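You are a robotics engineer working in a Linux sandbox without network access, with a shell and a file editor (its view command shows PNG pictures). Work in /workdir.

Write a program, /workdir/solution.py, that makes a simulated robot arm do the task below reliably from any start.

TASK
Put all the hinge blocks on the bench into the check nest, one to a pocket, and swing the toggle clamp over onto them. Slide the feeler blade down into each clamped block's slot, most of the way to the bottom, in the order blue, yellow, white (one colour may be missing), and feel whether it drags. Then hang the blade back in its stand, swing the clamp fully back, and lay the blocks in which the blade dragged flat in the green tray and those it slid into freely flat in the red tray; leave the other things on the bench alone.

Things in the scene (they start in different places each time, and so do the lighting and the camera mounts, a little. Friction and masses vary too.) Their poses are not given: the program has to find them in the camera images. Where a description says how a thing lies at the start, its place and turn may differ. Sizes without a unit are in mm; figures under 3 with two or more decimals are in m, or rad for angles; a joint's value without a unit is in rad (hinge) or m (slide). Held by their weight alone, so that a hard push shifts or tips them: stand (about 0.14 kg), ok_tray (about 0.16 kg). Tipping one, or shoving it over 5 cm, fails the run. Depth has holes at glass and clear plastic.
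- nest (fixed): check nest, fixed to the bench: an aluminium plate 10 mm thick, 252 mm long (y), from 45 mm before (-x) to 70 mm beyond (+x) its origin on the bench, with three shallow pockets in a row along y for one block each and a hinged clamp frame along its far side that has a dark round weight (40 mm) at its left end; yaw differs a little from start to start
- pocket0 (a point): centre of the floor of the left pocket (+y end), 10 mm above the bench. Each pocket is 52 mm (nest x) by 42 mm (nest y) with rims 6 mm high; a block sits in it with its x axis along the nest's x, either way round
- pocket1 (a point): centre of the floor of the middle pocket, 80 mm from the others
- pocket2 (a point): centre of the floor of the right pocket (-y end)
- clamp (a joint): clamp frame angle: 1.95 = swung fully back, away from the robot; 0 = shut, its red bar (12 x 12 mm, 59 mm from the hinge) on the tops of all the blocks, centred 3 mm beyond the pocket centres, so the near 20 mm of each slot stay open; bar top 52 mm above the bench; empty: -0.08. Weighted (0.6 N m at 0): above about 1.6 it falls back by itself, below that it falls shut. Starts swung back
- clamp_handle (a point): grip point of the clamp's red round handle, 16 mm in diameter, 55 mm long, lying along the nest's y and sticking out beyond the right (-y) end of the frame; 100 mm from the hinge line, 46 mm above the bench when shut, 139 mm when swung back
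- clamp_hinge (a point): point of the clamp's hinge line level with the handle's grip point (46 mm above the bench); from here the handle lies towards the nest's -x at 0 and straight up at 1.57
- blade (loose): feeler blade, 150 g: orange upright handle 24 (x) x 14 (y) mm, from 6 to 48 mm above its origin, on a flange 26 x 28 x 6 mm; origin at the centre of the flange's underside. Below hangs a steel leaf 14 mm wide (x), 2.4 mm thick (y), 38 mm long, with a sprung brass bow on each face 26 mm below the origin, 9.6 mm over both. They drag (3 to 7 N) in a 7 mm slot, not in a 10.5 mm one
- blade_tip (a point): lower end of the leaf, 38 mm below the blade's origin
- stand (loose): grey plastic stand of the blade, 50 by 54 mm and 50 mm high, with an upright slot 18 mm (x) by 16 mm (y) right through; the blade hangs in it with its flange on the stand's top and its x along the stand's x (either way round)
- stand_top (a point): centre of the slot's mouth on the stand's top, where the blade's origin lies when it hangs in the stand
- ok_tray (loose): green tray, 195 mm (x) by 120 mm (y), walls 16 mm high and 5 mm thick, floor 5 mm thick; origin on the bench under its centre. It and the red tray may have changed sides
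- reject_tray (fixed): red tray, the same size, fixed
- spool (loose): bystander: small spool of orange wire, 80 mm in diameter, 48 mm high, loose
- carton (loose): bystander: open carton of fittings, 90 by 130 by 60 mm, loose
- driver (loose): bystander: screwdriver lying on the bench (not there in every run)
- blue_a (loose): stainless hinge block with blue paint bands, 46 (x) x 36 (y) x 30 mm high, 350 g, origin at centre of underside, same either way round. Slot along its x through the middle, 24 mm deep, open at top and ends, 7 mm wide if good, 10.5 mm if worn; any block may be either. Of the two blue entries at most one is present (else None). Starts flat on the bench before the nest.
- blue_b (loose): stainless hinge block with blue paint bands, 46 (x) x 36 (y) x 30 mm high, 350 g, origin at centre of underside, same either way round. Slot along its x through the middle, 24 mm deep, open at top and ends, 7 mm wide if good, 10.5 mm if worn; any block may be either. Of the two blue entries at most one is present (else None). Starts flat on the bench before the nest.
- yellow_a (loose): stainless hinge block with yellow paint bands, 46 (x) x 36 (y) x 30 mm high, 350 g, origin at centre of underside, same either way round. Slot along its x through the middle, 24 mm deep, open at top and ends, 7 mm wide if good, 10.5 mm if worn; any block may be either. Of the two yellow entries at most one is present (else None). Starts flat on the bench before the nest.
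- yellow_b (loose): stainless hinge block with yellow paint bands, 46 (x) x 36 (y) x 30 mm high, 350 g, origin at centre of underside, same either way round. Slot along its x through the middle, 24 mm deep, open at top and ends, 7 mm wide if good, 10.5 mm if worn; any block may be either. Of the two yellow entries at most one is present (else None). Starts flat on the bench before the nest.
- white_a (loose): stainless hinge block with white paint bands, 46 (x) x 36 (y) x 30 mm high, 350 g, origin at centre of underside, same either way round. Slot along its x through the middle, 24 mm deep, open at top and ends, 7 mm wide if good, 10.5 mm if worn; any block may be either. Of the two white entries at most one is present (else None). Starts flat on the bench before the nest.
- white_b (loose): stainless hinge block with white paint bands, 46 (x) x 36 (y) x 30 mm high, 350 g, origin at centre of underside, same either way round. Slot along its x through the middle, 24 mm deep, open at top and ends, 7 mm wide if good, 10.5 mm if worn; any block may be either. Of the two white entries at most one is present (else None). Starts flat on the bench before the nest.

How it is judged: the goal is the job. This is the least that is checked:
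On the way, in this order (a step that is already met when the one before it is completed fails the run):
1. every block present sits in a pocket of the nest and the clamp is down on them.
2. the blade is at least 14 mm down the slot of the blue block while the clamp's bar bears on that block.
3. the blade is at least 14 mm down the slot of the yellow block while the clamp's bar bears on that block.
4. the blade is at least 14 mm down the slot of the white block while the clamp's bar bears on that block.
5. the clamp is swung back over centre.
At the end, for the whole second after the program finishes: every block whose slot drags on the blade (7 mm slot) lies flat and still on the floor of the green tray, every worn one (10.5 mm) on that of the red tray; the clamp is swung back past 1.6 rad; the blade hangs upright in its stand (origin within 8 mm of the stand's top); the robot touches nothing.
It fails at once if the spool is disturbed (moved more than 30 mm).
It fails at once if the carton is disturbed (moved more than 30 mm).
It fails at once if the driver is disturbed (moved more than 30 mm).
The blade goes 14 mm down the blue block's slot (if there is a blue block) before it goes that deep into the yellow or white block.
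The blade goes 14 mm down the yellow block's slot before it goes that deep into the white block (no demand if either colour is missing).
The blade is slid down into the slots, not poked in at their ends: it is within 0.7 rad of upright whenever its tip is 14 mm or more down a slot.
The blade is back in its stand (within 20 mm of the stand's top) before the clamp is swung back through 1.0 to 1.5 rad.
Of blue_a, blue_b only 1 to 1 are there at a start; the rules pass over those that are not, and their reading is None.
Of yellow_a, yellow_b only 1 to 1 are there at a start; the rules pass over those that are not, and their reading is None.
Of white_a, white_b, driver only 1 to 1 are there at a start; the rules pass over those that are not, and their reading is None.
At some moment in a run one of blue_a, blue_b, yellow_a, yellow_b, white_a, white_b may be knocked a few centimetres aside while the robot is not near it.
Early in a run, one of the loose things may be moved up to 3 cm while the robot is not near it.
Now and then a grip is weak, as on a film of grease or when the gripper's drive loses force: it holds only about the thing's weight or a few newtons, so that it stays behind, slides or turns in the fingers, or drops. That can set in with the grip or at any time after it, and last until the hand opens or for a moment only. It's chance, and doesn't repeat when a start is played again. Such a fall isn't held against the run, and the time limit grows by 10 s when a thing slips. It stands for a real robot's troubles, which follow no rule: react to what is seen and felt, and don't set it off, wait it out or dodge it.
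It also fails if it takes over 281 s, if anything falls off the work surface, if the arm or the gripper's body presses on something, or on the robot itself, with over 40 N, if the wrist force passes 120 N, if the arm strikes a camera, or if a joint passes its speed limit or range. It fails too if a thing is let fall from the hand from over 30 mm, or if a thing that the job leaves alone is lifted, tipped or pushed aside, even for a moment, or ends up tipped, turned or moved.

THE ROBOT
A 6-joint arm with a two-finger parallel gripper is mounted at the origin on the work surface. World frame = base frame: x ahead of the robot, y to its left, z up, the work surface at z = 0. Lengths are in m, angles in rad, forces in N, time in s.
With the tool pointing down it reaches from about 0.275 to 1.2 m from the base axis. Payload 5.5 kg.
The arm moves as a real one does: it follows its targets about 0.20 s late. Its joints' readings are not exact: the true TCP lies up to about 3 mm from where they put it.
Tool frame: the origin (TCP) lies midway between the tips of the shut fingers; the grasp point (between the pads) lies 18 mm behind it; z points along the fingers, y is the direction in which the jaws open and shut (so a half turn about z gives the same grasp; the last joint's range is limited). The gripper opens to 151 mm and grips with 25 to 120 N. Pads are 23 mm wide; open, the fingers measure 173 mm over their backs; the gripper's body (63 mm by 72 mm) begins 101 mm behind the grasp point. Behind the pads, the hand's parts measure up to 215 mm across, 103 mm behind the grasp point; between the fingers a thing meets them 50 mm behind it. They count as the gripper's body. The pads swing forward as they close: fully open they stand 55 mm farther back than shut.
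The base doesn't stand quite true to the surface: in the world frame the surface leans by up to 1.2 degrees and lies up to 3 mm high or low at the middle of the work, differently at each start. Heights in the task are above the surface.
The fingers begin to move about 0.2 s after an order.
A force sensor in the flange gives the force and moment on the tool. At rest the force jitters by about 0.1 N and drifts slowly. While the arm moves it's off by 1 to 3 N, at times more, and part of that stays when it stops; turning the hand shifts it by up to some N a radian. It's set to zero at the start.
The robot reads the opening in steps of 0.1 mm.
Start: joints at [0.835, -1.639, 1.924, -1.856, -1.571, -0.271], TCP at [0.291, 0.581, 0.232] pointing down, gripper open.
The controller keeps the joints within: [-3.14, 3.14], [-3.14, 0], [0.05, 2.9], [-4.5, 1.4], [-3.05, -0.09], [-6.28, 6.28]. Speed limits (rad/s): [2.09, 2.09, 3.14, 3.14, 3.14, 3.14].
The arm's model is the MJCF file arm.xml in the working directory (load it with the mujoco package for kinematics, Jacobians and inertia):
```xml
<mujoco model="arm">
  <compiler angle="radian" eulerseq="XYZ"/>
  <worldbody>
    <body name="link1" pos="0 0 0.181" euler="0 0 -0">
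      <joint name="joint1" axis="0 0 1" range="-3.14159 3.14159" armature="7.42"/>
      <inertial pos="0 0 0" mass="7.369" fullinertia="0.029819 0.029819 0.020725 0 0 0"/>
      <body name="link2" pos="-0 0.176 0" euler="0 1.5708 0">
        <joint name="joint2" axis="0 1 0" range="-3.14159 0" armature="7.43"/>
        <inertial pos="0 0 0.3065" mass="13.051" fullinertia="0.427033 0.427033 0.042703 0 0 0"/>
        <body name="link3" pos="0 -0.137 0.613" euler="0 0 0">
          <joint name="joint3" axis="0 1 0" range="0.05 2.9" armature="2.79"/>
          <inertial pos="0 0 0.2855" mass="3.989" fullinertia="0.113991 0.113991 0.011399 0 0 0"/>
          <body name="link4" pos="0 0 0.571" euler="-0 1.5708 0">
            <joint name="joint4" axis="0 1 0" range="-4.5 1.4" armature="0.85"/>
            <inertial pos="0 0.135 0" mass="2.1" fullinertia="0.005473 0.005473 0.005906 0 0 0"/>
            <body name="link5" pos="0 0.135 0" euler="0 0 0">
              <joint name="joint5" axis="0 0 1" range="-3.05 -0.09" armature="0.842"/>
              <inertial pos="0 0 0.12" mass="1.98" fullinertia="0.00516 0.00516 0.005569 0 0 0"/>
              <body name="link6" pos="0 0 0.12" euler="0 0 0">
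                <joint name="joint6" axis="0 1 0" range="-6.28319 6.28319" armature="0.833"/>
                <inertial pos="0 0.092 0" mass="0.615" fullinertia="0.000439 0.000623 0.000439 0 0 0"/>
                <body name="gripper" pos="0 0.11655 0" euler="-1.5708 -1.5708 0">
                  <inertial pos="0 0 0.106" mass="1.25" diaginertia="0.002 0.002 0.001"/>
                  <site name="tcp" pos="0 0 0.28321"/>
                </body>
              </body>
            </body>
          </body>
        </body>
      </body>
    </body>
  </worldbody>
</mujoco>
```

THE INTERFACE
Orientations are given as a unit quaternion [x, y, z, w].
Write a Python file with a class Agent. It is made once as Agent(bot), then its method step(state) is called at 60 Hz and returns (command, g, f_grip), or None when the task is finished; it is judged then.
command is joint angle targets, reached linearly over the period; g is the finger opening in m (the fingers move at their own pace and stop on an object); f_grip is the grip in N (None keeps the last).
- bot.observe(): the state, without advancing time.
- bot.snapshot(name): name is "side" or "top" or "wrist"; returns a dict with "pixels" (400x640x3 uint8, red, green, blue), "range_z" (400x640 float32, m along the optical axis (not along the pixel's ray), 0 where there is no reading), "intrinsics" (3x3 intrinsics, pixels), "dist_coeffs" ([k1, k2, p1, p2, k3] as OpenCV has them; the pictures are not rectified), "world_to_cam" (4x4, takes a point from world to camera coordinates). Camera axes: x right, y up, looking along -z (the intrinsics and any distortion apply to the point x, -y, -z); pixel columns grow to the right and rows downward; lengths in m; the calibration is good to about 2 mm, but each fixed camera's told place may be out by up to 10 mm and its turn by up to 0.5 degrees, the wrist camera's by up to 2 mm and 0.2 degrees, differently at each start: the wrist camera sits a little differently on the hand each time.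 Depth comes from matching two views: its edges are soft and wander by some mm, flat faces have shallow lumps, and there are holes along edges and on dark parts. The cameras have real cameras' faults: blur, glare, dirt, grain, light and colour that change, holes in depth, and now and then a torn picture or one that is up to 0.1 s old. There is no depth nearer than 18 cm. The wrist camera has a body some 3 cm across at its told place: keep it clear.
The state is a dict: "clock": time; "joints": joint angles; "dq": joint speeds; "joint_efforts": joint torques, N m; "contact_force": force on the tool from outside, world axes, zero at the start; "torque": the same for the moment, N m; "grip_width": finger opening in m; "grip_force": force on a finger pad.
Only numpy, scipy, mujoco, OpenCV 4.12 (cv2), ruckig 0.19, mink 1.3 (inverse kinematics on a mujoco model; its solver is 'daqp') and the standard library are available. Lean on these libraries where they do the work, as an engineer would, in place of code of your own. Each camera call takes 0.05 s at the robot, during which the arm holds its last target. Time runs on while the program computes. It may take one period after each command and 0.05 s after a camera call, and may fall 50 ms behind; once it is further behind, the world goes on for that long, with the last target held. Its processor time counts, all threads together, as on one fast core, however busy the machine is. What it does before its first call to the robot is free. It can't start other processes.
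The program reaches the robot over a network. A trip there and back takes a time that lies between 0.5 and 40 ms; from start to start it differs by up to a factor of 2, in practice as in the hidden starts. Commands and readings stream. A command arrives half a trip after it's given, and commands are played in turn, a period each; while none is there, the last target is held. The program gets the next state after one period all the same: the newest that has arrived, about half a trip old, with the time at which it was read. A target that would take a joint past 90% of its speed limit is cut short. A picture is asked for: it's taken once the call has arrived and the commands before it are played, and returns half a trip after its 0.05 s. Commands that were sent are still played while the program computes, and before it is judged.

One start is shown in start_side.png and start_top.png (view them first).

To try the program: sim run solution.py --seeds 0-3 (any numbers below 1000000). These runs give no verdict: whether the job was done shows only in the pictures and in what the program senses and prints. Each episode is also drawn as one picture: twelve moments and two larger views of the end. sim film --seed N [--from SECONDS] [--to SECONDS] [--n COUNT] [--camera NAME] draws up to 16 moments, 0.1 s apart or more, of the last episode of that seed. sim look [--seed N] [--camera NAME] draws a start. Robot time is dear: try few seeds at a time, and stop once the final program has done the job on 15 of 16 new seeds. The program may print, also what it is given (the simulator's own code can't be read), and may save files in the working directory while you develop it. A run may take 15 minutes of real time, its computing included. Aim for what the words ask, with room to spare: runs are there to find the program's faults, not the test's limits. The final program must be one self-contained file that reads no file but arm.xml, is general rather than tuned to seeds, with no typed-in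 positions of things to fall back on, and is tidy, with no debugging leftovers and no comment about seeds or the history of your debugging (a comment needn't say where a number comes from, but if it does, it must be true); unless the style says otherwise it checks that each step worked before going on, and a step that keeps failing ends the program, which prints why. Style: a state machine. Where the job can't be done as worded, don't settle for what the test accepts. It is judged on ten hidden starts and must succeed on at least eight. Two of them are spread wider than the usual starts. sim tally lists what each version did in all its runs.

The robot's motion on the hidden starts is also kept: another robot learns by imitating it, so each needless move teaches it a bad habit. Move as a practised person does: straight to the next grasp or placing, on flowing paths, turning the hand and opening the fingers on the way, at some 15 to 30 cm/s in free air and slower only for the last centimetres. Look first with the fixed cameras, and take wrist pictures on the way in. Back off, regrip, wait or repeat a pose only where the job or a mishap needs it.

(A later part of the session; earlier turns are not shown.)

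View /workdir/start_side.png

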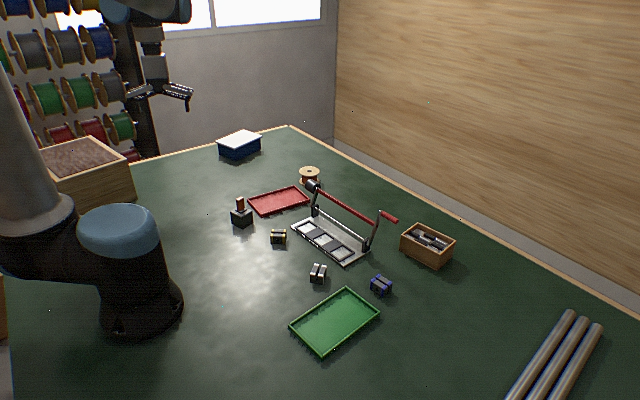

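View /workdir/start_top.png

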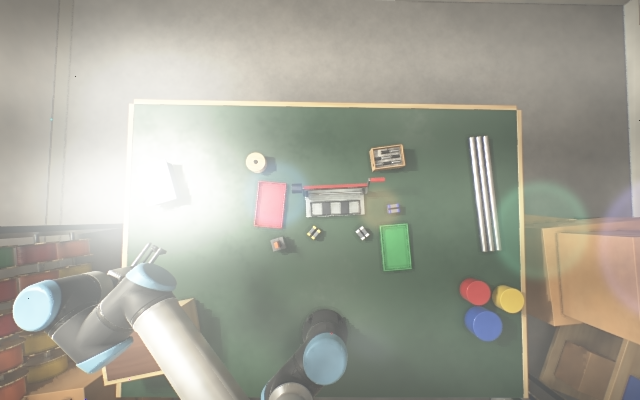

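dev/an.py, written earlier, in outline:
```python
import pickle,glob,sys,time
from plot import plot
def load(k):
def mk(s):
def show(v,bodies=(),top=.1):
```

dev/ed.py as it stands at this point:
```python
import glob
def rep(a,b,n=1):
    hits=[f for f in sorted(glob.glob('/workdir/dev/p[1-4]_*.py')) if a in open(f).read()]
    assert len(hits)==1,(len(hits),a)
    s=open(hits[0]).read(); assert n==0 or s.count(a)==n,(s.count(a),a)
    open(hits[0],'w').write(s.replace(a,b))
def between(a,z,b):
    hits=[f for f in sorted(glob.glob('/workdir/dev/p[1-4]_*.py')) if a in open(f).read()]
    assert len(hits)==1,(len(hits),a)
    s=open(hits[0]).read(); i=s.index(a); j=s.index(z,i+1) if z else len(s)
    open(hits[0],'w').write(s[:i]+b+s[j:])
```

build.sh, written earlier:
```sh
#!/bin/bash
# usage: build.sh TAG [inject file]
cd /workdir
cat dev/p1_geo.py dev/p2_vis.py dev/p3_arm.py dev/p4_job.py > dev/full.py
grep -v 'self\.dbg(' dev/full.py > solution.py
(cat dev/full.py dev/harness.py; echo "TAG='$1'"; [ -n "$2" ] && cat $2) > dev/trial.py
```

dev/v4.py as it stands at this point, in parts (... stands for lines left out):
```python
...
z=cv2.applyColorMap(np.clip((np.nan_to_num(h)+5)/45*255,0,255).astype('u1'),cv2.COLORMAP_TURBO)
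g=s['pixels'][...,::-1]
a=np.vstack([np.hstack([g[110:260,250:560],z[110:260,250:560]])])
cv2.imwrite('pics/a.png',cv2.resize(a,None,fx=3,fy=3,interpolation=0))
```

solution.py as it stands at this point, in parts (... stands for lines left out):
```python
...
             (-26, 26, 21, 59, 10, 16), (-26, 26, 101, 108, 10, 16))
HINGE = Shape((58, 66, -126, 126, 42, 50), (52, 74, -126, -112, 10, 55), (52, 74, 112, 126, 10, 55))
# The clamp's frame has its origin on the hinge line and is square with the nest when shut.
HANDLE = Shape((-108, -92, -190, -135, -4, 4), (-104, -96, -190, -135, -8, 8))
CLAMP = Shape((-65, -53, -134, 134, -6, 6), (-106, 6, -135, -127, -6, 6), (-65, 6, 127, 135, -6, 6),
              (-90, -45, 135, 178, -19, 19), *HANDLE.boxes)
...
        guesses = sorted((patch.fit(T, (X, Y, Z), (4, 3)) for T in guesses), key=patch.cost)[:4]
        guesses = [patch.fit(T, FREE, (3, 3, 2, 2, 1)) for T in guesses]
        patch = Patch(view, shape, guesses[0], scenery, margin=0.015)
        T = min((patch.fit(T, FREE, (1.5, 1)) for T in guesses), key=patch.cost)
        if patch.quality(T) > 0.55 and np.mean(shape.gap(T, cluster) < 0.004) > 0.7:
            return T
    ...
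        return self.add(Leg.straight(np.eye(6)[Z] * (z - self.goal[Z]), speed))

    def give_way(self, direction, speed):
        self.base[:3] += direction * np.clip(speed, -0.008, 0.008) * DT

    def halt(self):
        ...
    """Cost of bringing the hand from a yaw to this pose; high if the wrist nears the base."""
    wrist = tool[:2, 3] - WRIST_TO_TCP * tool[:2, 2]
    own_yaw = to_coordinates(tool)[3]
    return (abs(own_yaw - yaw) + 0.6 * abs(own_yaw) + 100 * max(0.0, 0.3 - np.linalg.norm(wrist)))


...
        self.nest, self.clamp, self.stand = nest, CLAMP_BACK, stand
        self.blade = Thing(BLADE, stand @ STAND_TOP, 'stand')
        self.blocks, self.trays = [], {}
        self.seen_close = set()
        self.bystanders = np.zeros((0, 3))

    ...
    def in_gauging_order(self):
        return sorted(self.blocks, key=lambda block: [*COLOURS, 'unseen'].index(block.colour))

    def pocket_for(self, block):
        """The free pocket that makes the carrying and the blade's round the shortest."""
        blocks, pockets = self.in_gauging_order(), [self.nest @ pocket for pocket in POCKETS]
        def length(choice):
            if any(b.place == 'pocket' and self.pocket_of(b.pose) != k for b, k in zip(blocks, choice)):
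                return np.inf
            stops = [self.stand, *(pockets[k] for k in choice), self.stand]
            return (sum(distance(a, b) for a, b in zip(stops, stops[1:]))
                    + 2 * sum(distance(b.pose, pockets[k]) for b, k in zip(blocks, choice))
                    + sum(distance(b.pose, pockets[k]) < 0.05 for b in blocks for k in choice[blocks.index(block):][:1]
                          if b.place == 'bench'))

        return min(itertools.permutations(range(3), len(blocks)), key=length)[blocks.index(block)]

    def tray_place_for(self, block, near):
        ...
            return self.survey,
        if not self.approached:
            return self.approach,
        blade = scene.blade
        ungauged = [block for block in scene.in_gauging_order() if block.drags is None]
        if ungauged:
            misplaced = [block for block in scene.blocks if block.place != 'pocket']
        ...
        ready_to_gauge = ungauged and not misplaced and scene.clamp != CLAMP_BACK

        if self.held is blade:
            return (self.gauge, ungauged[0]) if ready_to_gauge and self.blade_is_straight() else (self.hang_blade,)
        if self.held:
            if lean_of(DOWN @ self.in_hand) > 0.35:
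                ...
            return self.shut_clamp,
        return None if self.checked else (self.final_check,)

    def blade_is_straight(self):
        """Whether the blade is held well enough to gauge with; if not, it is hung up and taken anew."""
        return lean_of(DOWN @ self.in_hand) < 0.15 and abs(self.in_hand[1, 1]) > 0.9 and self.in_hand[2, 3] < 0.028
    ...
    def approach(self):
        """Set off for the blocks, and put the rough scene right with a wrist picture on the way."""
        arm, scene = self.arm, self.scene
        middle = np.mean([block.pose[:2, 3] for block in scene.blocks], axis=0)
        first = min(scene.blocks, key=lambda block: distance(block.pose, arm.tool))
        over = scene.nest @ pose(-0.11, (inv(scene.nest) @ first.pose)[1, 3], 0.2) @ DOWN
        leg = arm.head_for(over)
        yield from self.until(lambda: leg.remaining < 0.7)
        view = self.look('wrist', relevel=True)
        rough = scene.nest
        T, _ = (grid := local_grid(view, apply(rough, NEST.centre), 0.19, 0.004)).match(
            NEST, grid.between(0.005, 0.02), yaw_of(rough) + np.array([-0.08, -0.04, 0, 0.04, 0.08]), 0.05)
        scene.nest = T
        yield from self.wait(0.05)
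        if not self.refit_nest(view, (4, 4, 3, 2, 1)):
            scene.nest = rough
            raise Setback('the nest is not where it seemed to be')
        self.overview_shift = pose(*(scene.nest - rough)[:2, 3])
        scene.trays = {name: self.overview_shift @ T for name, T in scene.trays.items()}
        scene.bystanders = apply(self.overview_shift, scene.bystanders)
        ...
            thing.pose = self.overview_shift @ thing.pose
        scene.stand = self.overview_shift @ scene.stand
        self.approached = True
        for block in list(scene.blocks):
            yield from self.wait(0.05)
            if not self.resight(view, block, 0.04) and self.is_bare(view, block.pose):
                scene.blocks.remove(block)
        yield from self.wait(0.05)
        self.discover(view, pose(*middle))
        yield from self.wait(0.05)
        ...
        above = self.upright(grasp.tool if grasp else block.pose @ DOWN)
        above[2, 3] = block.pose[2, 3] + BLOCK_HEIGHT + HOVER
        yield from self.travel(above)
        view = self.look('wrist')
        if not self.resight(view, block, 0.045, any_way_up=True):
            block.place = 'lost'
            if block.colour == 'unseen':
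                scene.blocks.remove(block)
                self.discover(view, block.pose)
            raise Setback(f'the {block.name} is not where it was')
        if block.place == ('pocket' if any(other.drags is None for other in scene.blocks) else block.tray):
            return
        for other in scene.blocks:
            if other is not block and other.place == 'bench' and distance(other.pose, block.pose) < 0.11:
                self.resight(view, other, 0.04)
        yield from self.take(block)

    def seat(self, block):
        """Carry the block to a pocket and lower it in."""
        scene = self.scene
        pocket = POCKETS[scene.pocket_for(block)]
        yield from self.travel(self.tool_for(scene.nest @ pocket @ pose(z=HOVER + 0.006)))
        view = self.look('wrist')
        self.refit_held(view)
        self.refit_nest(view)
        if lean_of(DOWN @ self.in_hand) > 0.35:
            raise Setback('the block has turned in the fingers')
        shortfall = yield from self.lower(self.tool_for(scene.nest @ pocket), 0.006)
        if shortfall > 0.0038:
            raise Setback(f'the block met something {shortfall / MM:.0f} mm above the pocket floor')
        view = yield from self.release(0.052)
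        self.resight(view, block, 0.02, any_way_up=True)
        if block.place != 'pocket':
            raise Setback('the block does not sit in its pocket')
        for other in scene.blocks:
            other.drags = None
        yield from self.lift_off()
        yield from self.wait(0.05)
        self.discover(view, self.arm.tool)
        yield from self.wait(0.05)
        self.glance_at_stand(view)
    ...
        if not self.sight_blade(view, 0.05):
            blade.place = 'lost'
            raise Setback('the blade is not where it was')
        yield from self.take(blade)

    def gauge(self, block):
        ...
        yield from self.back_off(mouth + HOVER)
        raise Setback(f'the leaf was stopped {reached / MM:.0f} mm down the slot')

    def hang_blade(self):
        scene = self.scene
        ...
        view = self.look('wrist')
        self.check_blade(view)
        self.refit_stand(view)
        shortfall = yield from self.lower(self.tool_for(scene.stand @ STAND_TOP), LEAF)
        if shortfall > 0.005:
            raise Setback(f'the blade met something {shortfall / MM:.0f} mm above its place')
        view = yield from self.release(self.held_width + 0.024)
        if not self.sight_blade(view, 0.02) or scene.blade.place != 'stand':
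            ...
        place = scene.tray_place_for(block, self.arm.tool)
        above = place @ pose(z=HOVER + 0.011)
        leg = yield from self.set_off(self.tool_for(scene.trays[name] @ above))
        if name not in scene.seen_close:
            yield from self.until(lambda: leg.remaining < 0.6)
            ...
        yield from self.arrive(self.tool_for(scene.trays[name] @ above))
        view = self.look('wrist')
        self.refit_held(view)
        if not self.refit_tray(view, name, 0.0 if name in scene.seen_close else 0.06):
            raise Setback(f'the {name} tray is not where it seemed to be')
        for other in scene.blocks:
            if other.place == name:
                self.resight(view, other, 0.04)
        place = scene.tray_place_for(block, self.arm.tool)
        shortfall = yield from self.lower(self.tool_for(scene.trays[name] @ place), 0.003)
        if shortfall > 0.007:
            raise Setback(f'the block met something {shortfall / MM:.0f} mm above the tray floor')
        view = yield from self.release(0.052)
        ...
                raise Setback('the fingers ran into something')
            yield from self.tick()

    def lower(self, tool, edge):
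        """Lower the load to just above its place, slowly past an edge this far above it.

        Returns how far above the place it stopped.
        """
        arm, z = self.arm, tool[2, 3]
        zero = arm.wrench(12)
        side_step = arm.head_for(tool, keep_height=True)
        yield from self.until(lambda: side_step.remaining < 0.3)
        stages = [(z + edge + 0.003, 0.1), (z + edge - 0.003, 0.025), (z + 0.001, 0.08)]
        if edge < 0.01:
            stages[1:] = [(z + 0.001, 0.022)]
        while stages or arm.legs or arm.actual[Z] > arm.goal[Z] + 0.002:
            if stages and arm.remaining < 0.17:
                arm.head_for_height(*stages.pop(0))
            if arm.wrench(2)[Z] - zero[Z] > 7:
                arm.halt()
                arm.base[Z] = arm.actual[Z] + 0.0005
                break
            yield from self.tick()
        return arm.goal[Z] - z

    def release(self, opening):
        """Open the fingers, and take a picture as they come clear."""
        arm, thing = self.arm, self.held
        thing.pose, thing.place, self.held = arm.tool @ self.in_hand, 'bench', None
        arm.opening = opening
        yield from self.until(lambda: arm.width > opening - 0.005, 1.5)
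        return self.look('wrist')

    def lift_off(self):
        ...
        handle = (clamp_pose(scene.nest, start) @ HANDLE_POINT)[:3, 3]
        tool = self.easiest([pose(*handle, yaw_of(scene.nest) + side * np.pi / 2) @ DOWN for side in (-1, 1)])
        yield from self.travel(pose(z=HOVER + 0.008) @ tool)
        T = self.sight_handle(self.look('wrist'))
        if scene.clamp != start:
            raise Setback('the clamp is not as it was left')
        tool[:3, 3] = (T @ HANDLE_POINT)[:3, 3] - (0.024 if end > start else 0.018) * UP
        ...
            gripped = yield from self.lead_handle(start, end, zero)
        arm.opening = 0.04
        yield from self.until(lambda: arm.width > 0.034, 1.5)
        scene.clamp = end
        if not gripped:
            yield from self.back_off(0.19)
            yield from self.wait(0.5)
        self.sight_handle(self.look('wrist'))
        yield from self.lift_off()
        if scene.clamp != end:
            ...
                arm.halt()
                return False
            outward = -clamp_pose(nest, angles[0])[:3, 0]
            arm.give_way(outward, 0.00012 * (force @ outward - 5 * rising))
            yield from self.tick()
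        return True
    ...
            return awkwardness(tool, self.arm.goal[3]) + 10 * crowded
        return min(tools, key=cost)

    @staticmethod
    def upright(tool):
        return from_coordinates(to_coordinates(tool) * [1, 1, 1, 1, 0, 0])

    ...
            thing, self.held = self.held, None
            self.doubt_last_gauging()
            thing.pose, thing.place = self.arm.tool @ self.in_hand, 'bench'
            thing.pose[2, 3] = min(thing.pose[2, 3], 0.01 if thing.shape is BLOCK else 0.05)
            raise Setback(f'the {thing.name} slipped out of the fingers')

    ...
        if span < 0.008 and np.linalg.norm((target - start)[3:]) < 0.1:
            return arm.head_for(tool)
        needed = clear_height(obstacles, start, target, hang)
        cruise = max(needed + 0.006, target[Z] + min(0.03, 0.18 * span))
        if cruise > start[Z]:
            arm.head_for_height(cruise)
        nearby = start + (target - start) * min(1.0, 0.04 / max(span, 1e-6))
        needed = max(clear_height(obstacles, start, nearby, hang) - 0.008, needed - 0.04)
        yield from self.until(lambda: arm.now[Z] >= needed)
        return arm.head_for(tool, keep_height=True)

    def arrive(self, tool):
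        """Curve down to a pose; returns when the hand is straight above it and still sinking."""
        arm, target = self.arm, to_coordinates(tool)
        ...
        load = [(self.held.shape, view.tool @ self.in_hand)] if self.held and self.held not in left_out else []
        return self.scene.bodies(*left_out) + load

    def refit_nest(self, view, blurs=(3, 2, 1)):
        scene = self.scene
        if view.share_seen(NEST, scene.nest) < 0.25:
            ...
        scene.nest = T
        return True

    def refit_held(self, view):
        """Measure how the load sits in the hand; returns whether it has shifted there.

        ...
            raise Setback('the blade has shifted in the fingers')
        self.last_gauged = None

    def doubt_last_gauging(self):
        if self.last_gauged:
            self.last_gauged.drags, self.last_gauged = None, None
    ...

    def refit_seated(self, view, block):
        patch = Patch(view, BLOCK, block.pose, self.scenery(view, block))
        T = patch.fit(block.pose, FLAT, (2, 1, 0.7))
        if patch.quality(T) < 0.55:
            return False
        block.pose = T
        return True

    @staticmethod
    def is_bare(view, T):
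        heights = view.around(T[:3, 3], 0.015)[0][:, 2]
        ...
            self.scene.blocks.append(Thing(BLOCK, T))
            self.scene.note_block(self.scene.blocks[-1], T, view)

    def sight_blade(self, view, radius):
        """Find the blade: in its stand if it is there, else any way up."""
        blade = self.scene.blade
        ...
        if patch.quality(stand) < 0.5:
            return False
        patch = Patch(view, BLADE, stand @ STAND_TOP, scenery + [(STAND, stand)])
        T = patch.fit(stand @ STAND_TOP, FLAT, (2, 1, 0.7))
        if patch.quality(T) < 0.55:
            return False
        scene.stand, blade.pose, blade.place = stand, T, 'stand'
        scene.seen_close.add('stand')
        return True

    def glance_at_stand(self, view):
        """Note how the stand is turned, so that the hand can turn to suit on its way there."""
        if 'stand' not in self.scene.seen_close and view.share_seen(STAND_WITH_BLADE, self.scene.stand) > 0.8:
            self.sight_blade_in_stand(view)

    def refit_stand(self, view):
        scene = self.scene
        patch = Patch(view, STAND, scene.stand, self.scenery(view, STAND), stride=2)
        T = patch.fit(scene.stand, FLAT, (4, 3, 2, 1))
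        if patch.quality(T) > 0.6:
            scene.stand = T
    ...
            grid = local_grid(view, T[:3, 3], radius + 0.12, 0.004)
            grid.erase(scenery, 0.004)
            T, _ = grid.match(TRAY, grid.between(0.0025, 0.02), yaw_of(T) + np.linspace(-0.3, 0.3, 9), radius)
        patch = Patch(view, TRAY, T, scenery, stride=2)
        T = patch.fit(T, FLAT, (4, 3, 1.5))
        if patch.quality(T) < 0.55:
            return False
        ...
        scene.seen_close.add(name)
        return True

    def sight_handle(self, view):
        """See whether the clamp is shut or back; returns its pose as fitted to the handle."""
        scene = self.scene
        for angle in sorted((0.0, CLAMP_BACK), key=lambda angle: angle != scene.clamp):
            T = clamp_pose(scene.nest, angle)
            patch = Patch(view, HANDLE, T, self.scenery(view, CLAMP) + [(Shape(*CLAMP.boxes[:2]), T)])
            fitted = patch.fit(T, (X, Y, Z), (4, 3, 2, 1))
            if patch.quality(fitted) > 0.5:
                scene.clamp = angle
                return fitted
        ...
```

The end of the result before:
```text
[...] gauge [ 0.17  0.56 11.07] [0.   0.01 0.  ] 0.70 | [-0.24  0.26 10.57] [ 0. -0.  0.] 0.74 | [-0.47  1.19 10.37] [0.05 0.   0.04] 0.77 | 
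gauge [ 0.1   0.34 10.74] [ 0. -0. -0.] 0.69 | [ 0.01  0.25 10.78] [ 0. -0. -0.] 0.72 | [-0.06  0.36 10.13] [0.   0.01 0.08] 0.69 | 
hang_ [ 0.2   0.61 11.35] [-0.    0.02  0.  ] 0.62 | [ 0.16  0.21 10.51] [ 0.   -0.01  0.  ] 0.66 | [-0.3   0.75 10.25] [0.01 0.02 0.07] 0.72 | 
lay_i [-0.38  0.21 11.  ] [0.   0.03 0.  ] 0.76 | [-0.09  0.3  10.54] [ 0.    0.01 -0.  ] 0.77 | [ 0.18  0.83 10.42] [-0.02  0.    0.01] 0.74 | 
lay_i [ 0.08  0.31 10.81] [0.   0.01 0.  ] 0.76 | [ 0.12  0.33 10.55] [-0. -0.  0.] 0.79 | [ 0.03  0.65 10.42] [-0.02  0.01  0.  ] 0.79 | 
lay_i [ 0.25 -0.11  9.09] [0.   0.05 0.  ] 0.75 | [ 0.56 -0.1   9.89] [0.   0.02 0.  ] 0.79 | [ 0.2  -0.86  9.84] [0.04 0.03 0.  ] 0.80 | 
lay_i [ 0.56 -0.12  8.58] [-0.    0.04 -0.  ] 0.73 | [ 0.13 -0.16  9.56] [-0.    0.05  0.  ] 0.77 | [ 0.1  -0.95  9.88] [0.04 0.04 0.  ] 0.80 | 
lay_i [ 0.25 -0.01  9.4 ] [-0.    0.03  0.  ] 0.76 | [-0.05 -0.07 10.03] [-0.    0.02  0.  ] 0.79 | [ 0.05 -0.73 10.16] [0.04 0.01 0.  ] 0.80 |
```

```bash
cd /workdir; export OPENBLAS_NUM_THREADS=1; cat > dev/t4.py <<'E'
from an import *
sh=load('c_9068')[0];s=sh[20];v=mk(s);B=[(Shape(*b),T) for b,T in s['bodies']]
T=[T for b,T in s['bodies'] if b==TRAY.boxes][0]
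scen=[b for b in B if b[1] is not T]
grid=local_grid(v,T[:3,3],.18,.004);grid.erase(scen,.004)
ev=grid.between(.0025,.02)
cv2.imwrite('pics/a.png',cv2.resize(np.uint8(ev*127+128),None,fx=6,fy=6,interpolation=0))
print(np.round(grid.height[45]*1e3,1))
E
python dev/t4.py
```

View /workdir/pics/a.png

```text
[ 8.3  0.   0.   1.1  0.4  7.9  7.9  0.  12.5  0.   0.   0.   0.   0.   0.   0.   0.   0.   0.   0.   0.   0.   0.   0.   0.   0.  12.1 10.   5.3  5.5  5.1  5.   5.2
  4.9  5.   4.8  5.2  4.9  5.1  5.   5.2  5.3  5.6  5.1  5.   5.2  5.   5.   5.3  5.2  4.9  5.2  5.   5.4  8.5 14.8 11.7  5.7  0.7  0.1 -0.1 -0.2 -0.2  0.1  0.   0.
  0.1 -0.   0.2  0.   0.  -0.  -0.2  0.1  0.1  0.2  0.3  0.3  0.3  0.2 -0.1  0.1  0.1  0.1  0.2  0.2  0.   0.   0.   0. ]
```

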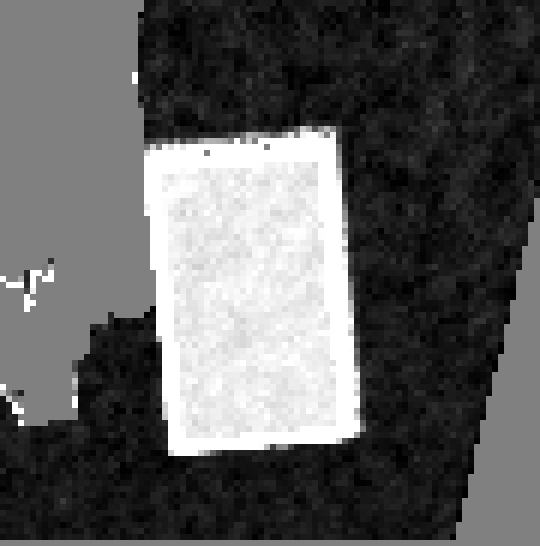

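```bash
cd /workdir; cat data/[bcd]_*.txt | grep plane | sed 's/.*\] \(-*[0-9.]*\) \[.*/\1/' | sort -n | awk '{a[NR]=$1} END{print NR,a[1],a[2],a[3],a[NR-5],a[NR-4],a[NR-3],a[NR-2],a[NR-1],a[NR]}'; cd dev; python - <<'E'
from ed import *
rep("HANDLE = Shape((-108, -92, -190, -135, -4, 4), (-104, -96, -190, -135, -8, 8))","HANDLE = Shape(*((-100 - x, -100 + x, -190, -135, -z, z) for x, z in ((7.8, 3), (6, 6), (3, 7.8))))")
rep("(X, Y, Z), (4, 3, 2, 1))\n            self.dbg('handle'","(X, Y, Z), (4, 3, 2, 0))\n            self.dbg('handle'")
rep("if patch.quality(fitted) > 0.5:","if patch.quality(fitted) > 0.3 and np.linalg.norm((fitted - T)[:3, 3]) < 0.012:")
rep("def sight_handle(self, view):","def sight_handle(self, view, expected):")
rep("key=lambda angle: angle != scene.clamp)","key=lambda angle: angle != expected)")
rep("T = self.sight_handle(self.look('wrist'))","T = self.sight_handle(self.look('wrist'), start)")
rep("        scene.clamp = end\n        if not gripped","        if not gripped")
rep("        self.sight_handle(self.look('wrist'))\n        yield from self.lift_off()","        view = self.look('wrist')\n        yield from self.lift_off()\n        self.sight_handle(view, end)")
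rep("patch = Patch(view, TRAY, T, scenery, stride=2)\n        T = patch.fit(T, FLAT, (4, 3, 1.5))","patch = Patch(view, TRAY, T, scenery, margin=0.02, stride=3)\n        T = patch.fit(T, FLAT, (8, 8, 4, 2) if radius else (6, 3, 2))")
rep("        if patch.quality(T) < 0.55:\n            return False\n        scene.trays","        if patch.quality(T) < 0.62:\n            return False\n        scene.trays")
rep("if not self.refit_tray(view, name, 0.0 if name in scene.seen_close else 0.06):","if not (self.refit_tray(view, name, 0.0) or self.refit_tray(view, name, 0.06)):\n            scene.seen_close.discard(name)\n            yield from self.back_off(0.2)\n            self.refit_tray(self.look('wrist'), name, 0.1)")
rep("blurs=(3, 2, 1)):","blurs=(3, 2, 0)):")
rep("(4, 4, 3, 2, 1)","(6, 4, 3, 2, 0)")
rep("FLAT, (2, 1, 0.7))","FLAT, (2, 1, 0))",2)
rep("FLAT, (4, 3, 2, 1))","FLAT, (6, 4, 2, 0))")
rep("FREE, (1.5, 1))","FREE, (1.5, 0, 0))")
between('    def refit_held(','    def doubt_last','''    def refit_held(self, view, suspect=False):
        """Measure how the load sits in the hand; returns whether it has clearly shifted there.

        Changes within the noise are passed over unless the grip is suspect. The jaws centre
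        the load, so a block's apparent place across them calibrates the camera.
        """
        thing, expected = self.held, view.tool @ self.in_hand
        scenery = self.scenery(view, thing)
        freedoms = (X, Y, Z, RX + np.argmax(np.abs(self.in_hand[1, :3])))
        patch = Patch(view, thing.shape, expected, scenery, stride=2)
        T = patch.fit(expected, freedoms, (3, 2, 0, 0))
        if patch.quality(T) < 0.55 or lean_of(inv(expected) @ T) > 0.1:
            patch = Patch(view, thing.shape, expected, scenery, margin=0.03, stride=2)
            pivot = pose(z=-0.012)
            guesses = [view.tool @ pivot @ pose(z=slide) @ turn([0, pitch, 0]) @ inv(pivot) @ self.in_hand
                       for slide in np.arange(0, 0.031, 0.006) for pitch in np.arange(-0.75, 0.8, 0.15)]
            guesses = [T, *sorted(guesses, key=patch.cost)[:3]]
            T = min((patch.fit(guess, freedoms) for guess in guesses), key=patch.cost)
        seen = inv(view.tool) @ T
        off_centre = apply(seen, thing.shape.centre)[1]
        seen = pose(y=-off_centre) @ seen
        turned = np.linalg.norm(Rotation.from_matrix((seen @ inv(self.in_hand))[:3, :3]).as_rotvec())
        slid = np.linalg.norm((seen - self.in_hand)[:3, 3])
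        self.dbg('held', patch.quality(T), off_centre / MM, seen[:3, 3] / MM, self.in_hand[:3, 3] / MM, turned)
        if patch.quality(T) < 0.4:
            return False
        if suspect or slid > 0.002 or turned > (0.1 if thing.shape is BLOCK else 0.06):
            self.in_hand = seen
        elif thing.shape is BLOCK:
            self.camera_offsets.append(np.mean(self.camera_offsets or [0.0]) + off_centre)
            view.shift(view.tool @ pose(y=-off_centre) @ inv(view.tool))
        return slid > 0.003 or turned > 0.1

    def check_blade(self, view):
        """A gauging counts only if the blade has kept its place in the fingers since."""
        if self.refit_held(view) and self.last_gauged:
            self.doubt_last_gauging()
            raise Setback('the blade has shifted in the fingers')
        self.last_gauged = None

''')
between('    def lower(self','    def release','''    def lower(self, tool, edge):
        """Lower the load to just above its place, slowly past an edge that lies this far above it."""
        arm, z = self.arm, tool[2, 3]
        resting = apply(tool @ self.in_hand, self.held.shape.centre)[2]
        zero = arm.wrench(12)
        side_step = arm.head_for(tool, keep_height=True)
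        yield from self.until(lambda: side_step.remaining < 0.3)
        stages = [(z + edge + 0.003, 0.1), (z + edge - 0.003, 0.025), (z + 0.001, 0.08)]
        if edge < 0.01:
            stages[1:] = [(z + 0.001, 0.022)]
        while arm.wrench(2)[Z] - zero[Z] < 7:
            if stages and arm.remaining < 0.17:
                arm.head_for_height(*stages.pop(0))
            if not arm.legs and arm.actual[Z] < arm.goal[Z] + 0.002:
                return
            yield from self.tick()
        arm.halt()
        arm.base[Z] = arm.actual[Z] + 0.0005
        yield from self.wait(0.2)
        view = self.look('wrist')
        self.refit_held(view, suspect=True)
        short = apply(view.tool @ self.in_hand, self.held.shape.centre)[2] - resting
        self.dbg('touch', (arm.actual[Z] - z) / MM, short / MM)
        if short > 0.003:
            name = self.held.name
            yield from self.back_off(arm.actual[Z] + HOVER)
            raise Setback(f'the {name} met something {short / MM:.0f} mm above its place')

''')
between("        shortfall = yield from self.lower(self.tool_for(scene.nest","        view = yield","        yield from self.lower(self.tool_for(scene.nest @ pocket), 0.006)\n")
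between("        shortfall = yield from self.lower(self.tool_for(scene.stand","        view = yield","        yield from self.lower(self.tool_for(scene.stand @ STAND_TOP), LEAF)\n")
between("        shortfall = yield from self.lower(self.tool_for(scene.trays","        view = yield","        yield from self.lower(self.tool_for(scene.trays[name] @ place), 0.003)\n")
rep('''        cruise = max(needed + 0.006''','''        needed = max(needed, clear_height(obstacles, arm.now, start, hang))
        cruise = max(needed + 0.006''')
rep('''        return arm.head_for(tool, keep_height=True)

''','''        leg = arm.head_for(tool, keep_height=True)
        if cruise < start[Z] - 0.01:
            arm.head_for_height(cruise, min(0.2, (start[Z] - cruise) / leg.remaining * 1.5))
        return leg

''')
rep("leg.remaining < 0.7)\n        view","leg.remaining < 0.5)\n        view")
rep("abs(own_yaw - yaw) + 0.6 * abs(own_yaw)","abs(own_yaw - yaw) + 0.8 * abs(own_yaw)")
between('''        for block in list(scene.blocks):
            yield''','    def pick(','''        yield from self.glance_around(view)

''')
rep("        middle = np.mean([block.pose[:2, 3] for block in scene.blocks], axis=0)\n","")
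rep('''        for other in scene.blocks:
            if other is not block and other.place == 'bench' and distance(other.pose, block.pose) < 0.11:
                self.resight(view, other, 0.04)
''','''        for other in scene.blocks:
            if other is not block and other.place == 'bench' and self.has_changed(view, BLOCK, other.pose, other):
                self.resight(view, other, 0.05)
        if distance(scene.stand, block.pose) < 0.15:
            self.glance_at_stand(view)
''')
rep('''        yield from self.wait(0.05)
        self.discover(view, self.arm.tool)
        yield from self.wait(0.05)
        self.glance_at_stand(view)
''','''        yield from self.glance_around(view)
''')
rep("self.discover(view, block.pose)","self.discover(view)")
between("    @staticmethod\n    def is_bare","    def sight_blade(",'''    def has_changed(self, view, shape, T, *left_out):
        """Whether a thing's place is in plain view and does not show it as it is known."""
        if view.share_seen(shape, T) < 0.75:
            return False
        return Patch(view, shape, T, self.scenery(view, *left_out), stride=2).quality(T) < 0.55

    def glance_around(self, view):
        """Bring the loose blocks and the stand up to date from a picture, while the arm moves on."""
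        scene = self.scene
        for block in [block for block in scene.blocks if block.place == 'bench']:
            unseen = block.colour == 'unseen' and view.share_seen(BLOCK, block.pose) > 0.6
            if unseen or self.has_changed(view, BLOCK, block.pose, block):
                self.resight(view, block, 0.05)
                yield from self.wait(2 * DT)
        self.discover(view)
        yield from self.wait(2 * DT)
        self.glance_at_stand(view)

    def discover(self, view):
        """Take in a block that the fixed cameras have missed, unless it is a known one that has moved."""
        blocks = self.scene.blocks
        T = flat_block(view, view.tool, 0.25, self.scenery(view)) if len(blocks) < 3 else None
        if T is None:
            return
        moved = [block for block in blocks if block.place in ('bench', 'lost') and distance(block.pose, T) < 0.1
                 and Patch(view, BLOCK, block.pose, self.scenery(view, block)).quality(block.pose) < 0.4]
        if not moved:
            blocks.append(Thing(BLOCK, T))
        self.scene.note_block((moved or blocks)[-1], T, view)

''')
between("    def glance_at_stand(","    def refit_stand",'''    def glance_at_stand(self, view):
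        """Note how the stand stands, so that the hand can keep clear of it and turn to suit it."""
        if self.has_changed(view, STAND_WITH_BLADE, self.scene.stand, STAND, BLADE):
            self.sight_blade_in_stand(view)

''')
rep("        scene.seen_close.add('stand')\n","")
rep("seen_close","trays_seen",0)
rep('''        yield from self.take(blade)''','''        if blade.place != 'stand' or self.ready_to_gauge():
            yield from self.take(blade)''')
between("        blade = scene.blade\n        ungauged","    def blade_is_straight",'''        blade, ungauged, misplaced = scene.blade, scene.ungauged(), scene.misplaced()
        if self.held is blade:
            if scene.ready_to_gauge() and self.blade_is_straight():
                return self.gauge, ungauged[0]
            return self.hang_blade,
        if self.held:
            if lean_of(DOWN @ self.in_hand) > 0.35:
                return self.set_upright, self.held
            return (self.seat if ungauged else self.lay_in_tray), self.held
        if blade.place == 'lost':
            return self.search, blade
        if blade.place != 'stand' or scene.ready_to_gauge():
            return self.take_blade,
        if scene.clamp != CLAMP_BACK:
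            return self.open_clamp,
        if misplaced:
            block = min(misplaced, key=self.effort_to_pick)
            return (self.search if block.place == 'lost' else self.pick), block
        if ungauged:
            return self.shut_clamp,
        return None if self.checked else (self.final_check,)

''')
rep("or self.ready_to_gauge():","or scene.ready_to_gauge():")
rep('''    def pocket_for(''','''    def ungauged(self):
        return [block for block in self.in_gauging_order() if block.drags is None]

    def misplaced(self):
        """The blocks that are not yet in a pocket or, once all are gauged, in their tray."""
        return [block for block in self.blocks if block.place != ('pocket' if self.ungauged() else block.tray)]

    def ready_to_gauge(self):
        return self.ungauged() and not self.misplaced() and self.clamp != CLAMP_BACK

    def pocket_for(''')
rep("if block.place == ('pocket' if any(other.drags is None for other in scene.blocks) else block.tray):","if block not in scene.misplaced():")
rep("0.01 if thing.shape is BLOCK else 0.05)","0.01 if thing.shape is BLOCK else 0.06)")
between('''            stops = [self.stand''','''        return min(itertools.perm''','''            stops = [self.stand, *(pockets[k] for k in choice), self.stand]
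            return (sum(distance(a, b) for a, b in zip(stops, stops[1:]))
                    + 2 * sum(distance(b.pose, pockets[k]) for b, k in zip(blocks, choice))
                    + sum(b.place == 'bench' and distance(b.pose, pockets[choice[blocks.index(block)]]) < 0.06
                          for b in blocks))

''')
rep("0.00012 * (force @ outward - 5 * rising)","0.00016 * (force @ outward - 4 * rising)")
rep("np.clip(speed, -0.008, 0.008)","np.clip(speed, -0.01, 0.01)")
E
cd ..; cat > dev/inj2.py <<'E'
exec(open('/workdir/dev/inj1.py').read())
SALT=1
def PLAN(g): return [('gauge',1,g.uniform(.6,1.8),.7),('hang_blade',2,g.uniform(.6,1.5),.7)]
E
dev/build.sh e dev/inj2.py; sim run dev/trial.py --seeds 6,8,9,10 | grep -v '^ *[0-9.]* s '; tail -n 200 data/e_*.txt | grep -v 'plane\|lower\|seated\|handle '
```

```text
241 -4.18 -1.78 -1.59 1.99 2.05 4.08 4.52 6.52 6.70
seed 6: ran (88.53 s, 0.3 s of it while the program computed)
  peaks (forces smoothed over 0.04 s; joint_speed as a share of its limit): {'wrist_N': 24.83, 'joint_speed': 0.82}
  printed:
    [('gauge', 1, 0.8437336959846155, 0.7), ('hang_blade', 2, 0.7017037496895336, 0.7)]
    log e_9957
seed 8: stopped at 47.17 s: the force at the wrist passed 120 N (47.17 s, 0.24 s of it while the program computed)
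  peaks (forces smoothed over 0.04 s; joint_speed as a share of its limit): {'wrist_N': 123.64, 'joint_speed': 0.84}
  printed:
    [('gauge', 1, 0.6541309295056357, 0.7), ('hang_blade', 2, 1.36494202815688, 0.7)]
    log e_1826
seed 9: ran (76.64 s, 0.42 s of it while the program computed)
  peaks (forces smoothed over 0.04 s; joint_speed as a share of its limit): {'wrist_N': 59.77, 'joint_speed': 0.64}
  printed:
    [('gauge', 1, 1.4923757331117247, 0.7), ('hang_blade', 2, 0.84802898306156, 0.7)]
    log e_7331
seed 10: ran (39.98 s, 1.22 s of it while the program computed)
  peaks (forces smoothed over 0.04 s; joint_speed as a share of its limit): {'wrist_N': 22.35, 'joint_speed': 0.65}
  printed:
    [('gauge', 1, 0.9869967392109643, 0.7), ('hang_blade', 2, 1.4951581830464187, 0.7)]
    log e_3169
seed 6 drawn, picture: /workdir/pics/film_25_6.png
seed 8 drawn, picture: /workdir/pics/film_25_8.png
seed 9 drawn, picture: /workdir/pics/film_25_9.png
seed 10 drawn, picture: /workdir/pics/film_25_10.png
4 run
==> data/e_1826.txt <==
   0.0 survey
   0.3 approach
   2.4 pick yellow block
   5.0 seat yellow block
       held 0.79 -1.03 [ 0.34  0.   10.19] [-0.  0. 10.] 0.06
   8.2 pick unseen block
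  12.0 seat blue block
       held 0.80 0.42 [ 0.47  0.   10.87] [-0.  0. 10.] 0.01
  14.9 shut_clamp
  20.4 take_blade
       blade 0.81 [-0.18 -0.06 50.  ] -0.02
  24.1 gauge blue block
  24.7 INJECT ('gauge', 1, 0.6541309295056357, 0.7) z=113
  25.8 setback: the blade slipped out of the fingers
  26.0 take_blade
  29.8 hang_blade
       held 0.72 0.25 [-17.03   0.    19.38] [-17.06   0.    19.62] 0.01
       stand 0.82 [-0.17  1.43  0.  ] -0.02
       blade 0.84 [-0.26  0.05 50.  ] -0.01
  34.3 take_blade
       blade 0.75 [ 0.04  0.29 50.  ] -0.00
  37.5 gauge blue block
       held 0.78 -0.16 [-0.44  0.   10.48] [ 0. -0. 10.] 0.01
  41.3 blue block: drag 0.0 N, for the red tray
  41.3 gauge yellow block
       held 0.74 -1.02 [ 0.65  0.   10.52] [ 0. -0. 10.] 0.03
  44.6 yellow block: drag 4.9 N, for the green tray
  44.6 hang_blade
  46.0 INJECT ('hang_blade', 2, 1.36494202815688, 0.7) z=140
       held 0.73 -0.13 [-0.29  0.   10.55] [ 0. -0. 10.] 0.01
       stand 0.82 [ 0.12 -0.28  0.  ] -0.01
  47.0 setback: the blade slipped out of the fingers
==> data/e_3169.txt <==
   0.0 survey
   0.3 approach
       blade 0.79 [-0.03 -0.13 50.  ] 0.00
   2.3 pick blue block
   4.4 seat blue block
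       held 0.80 -1.22 [ 0.    0.   10.43] [-0. -0. 10.] 0.00
   7.2 pick yellow block
   9.7 seat yellow block
       held 0.81 -0.55 [-0.11  0.   10.03] [-0.  0. 10.] 0.02
  12.6 shut_clamp
  18.1 take_blade
       blade 0.78 [ 0.06  0.08 50.  ] 0.01
  22.2 gauge blue block
  23.2 INJECT ('gauge', 1, 0.9869967392109643, 0.7) z=135
  24.3 setback: the blade slipped out of the fingers
  24.5 take_blade
  24.9 setback: there is no room for the fingers round the blade
  24.9 take_blade
  27.6 setback: there is no room for the fingers round the blade
  28.1 take_blade
  28.6 setback: there is no room for the fingers round the blade
  28.6 take_blade
  33.0 setback: there is no room for the fingers round the blade
  33.4 take_blade
  37.4 setback: there is no room for the fingers round the blade
  37.9 take_blade
  38.3 setback: there is no room for the fingers round the blade
  38.3 giving up: take_blade keeps failing: there is no room for the fingers round the blade
==> data/e_7331.txt <==
   0.0 survey
   0.3 approach
       blade 0.83 [-0.03 -0.29 50.  ] 0.02
   2.3 pick yellow block
   4.5 seat yellow block
       held 0.80 0.28 [ 0.22  0.   10.15] [ 0.  0. 10.] 0.01
   7.4 pick blue block
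  10.0 seat blue block
       held 0.81 0.56 [ 0.14  0.   10.8 ] [-0.  0. 10.] 0.00
  12.9 pick white block
  15.9 seat white block
       held 0.81 -0.06 [ 0.07  0.   10.14] [-0.  0. 10.] 0.02
  18.8 shut_clamp
  24.2 take_blade
       blade 0.82 [ 0.23 -0.09 50.  ] 0.00
  27.8 gauge blue block
  29.3 INJECT ('gauge', 1, 1.4923757331117247, 0.7) z=136
       held 0.79 -0.05 [-0.61  0.   24.78] [ 0.  0. 10.] 0.02
  30.4 setback: the blade slipped out of the fingers
  30.6 take_blade
  33.2 gauge blue block
       held 0.71 -0.33 [-0.14 -0.    8.87] [ 0.  0. 10.] 0.01
  36.2 blue block: drag 0.1 N, for the red tray
  36.2 gauge yellow block
       held 0.70 0.15 [ 0.51 -0.    9.69] [ 0.  0. 10.] 0.02
  39.5 yellow block: drag 4.6 N, for the green tray
  39.5 gauge white block
       held 0.69 -0.98 [ 0.57 -0.    9.66] [ 0.  0. 10.] 0.02
  42.8 white block: drag 4.7 N, for the green tray
  42.8 hang_blade
       held 0.68 -0.15 [ 0.02 -0.    9.73] [ 0.  0. 10.] 0.01
       stand 0.80 [-0.12 -0.17  0.  ] 0.01
       blade 0.79 [ 0.02  0.16 50.  ] 0.03
  46.6 open_clamp
  52.6 pick white block
  56.0 lay_in_tray white block
       tray 0.86 [-0.43  1.2   0.  ] -0.07
       held 0.77 -0.01 [ 0.36  0.   10.06] [ 0.  0. 10.] 0.00
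       tray 0.85 [-2.52  0.18  0.  ] 0.01
  60.2 pick blue block
  63.5 lay_in_tray blue block
       tray 0.87 [2.31 0.87 0.  ] -0.05
       held 0.82 0.40 [-0.09  0.   10.74] [ 0.  0. 10.] 0.00
       tray 0.82 [ 1.58 -1.05  0.  ] 0.01
  67.3 pick yellow block
  70.6 lay_in_tray yellow block
       held 0.79 -0.19 [ 0.11  0.   10.11] [ 0.  0. 10.] 0.01
       tray 0.80 [ 0.31 -0.18  0.  ] 0.00
  74.3 final_check
  75.0 finished: yellow block in the green tray, white block in the green tray, blue block in the red tray
==> data/e_9957.txt <==
   0.0 survey
   0.3 approach
       blade 0.80 [-0.54  0.09 50.  ] -0.01
   2.8 pick yellow block
   5.2 seat yellow block
       held 0.77 -0.15 [ 0.31  0.   10.09] [ 0.  0. 10.] 0.02
   8.0 pick unseen block
  11.2 seat blue block
       held 0.80 0.43 [-0.01  0.   10.55] [ 0.  0. 10.] 0.01
  14.3 shut_clamp
  19.7 take_blade
       blade 0.72 [ 0.32  0.34 50.  ] 0.04
  23.6 gauge blue block
  24.4 INJECT ('gauge', 1, 0.8437336959846155, 0.7) z=132
  25.4 setback: the blade slipped out of the fingers
  25.7 take_blade
  29.6 hang_blade
       held 0.67 -3.05 [-11.47   0.    14.18] [-11.68   0.    13.23] 0.06
       stand 0.45 [-1.68  1.18 -0.  ] 0.07
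       blade 0.79 [ 0.68 -0.58 50.  ] 0.01
  34.2 take_blade
       blade 0.76 [ 1.09 -0.29 50.  ] 0.02
  37.3 gauge blue block
       held 0.69 -0.55 [ 0.63  0.   10.97] [ 0.  0. 10.] 0.02
  41.6 blue block: drag 5.2 N, for the green tray
  41.6 gauge yellow block
       held 0.67 -0.55 [ 0.61  0.   11.28] [ 0.  0. 10.] 0.01
  44.9 yellow block: drag 5.2 N, for the green tray
  44.9 hang_blade
  45.6 INJECT ('hang_blade', 2, 0.7017037496895336, 0.7) z=138
  46.6 setback: the blade slipped out of the fingers
  46.9 take_blade
       blade -3.82 [-5.04  4.97 50.  ] 0.02
  50.5 hang_blade
       held 0.79 0.54 [ 9.2  -0.   12.95] [11.81 -0.   13.16] 0.03
       stand 0.87 [-1.14 -1.72 -0.  ] 0.02
       blade 0.81 [-0.06 -0.57 50.  ] 0.01
  55.1 take_blade
       blade 0.71 [-0.08 -0.13 50.  ] 0.03
  58.1 gauge yellow block
       held 0.77 -0.37 [-0.27  0.   11.46] [ 0.  0. 10.] 0.01
  62.3 yellow block: drag 5.3 N, for the green tray
  62.3 hang_blade
       held 0.69 -0.50 [-0.14  0.   10.89] [ 0.  0. 10.] 0.01
       stand 0.82 [0.04 0.79 0.  ] -0.03
       blade 0.76 [-0.2   0.04 50.  ] 0.00
  66.1 open_clamp
  72.3 pick blue block
  75.7 lay_in_tray blue block
       tray 0.85 [-3.83  0.8   0.  ] 0.06
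       held 0.78 -0.20 [-0.02  0.    9.77] [ 0.  0. 10.] 0.04
       tray 0.84 [ 0.53 -2.8  -0.  ] 0.00
  79.1 pick yellow block
  82.6 lay_in_tray yellow block
       held 0.80 -0.11 [-0.13  0.   10.46] [ 0.  0. 10.] 0.01
       tray 0.80 [ 0.11 -0.67  0.  ] 0.01
  86.4 final_check
  87.0 finished: blue block in the green tray, yellow block in the green tray
```

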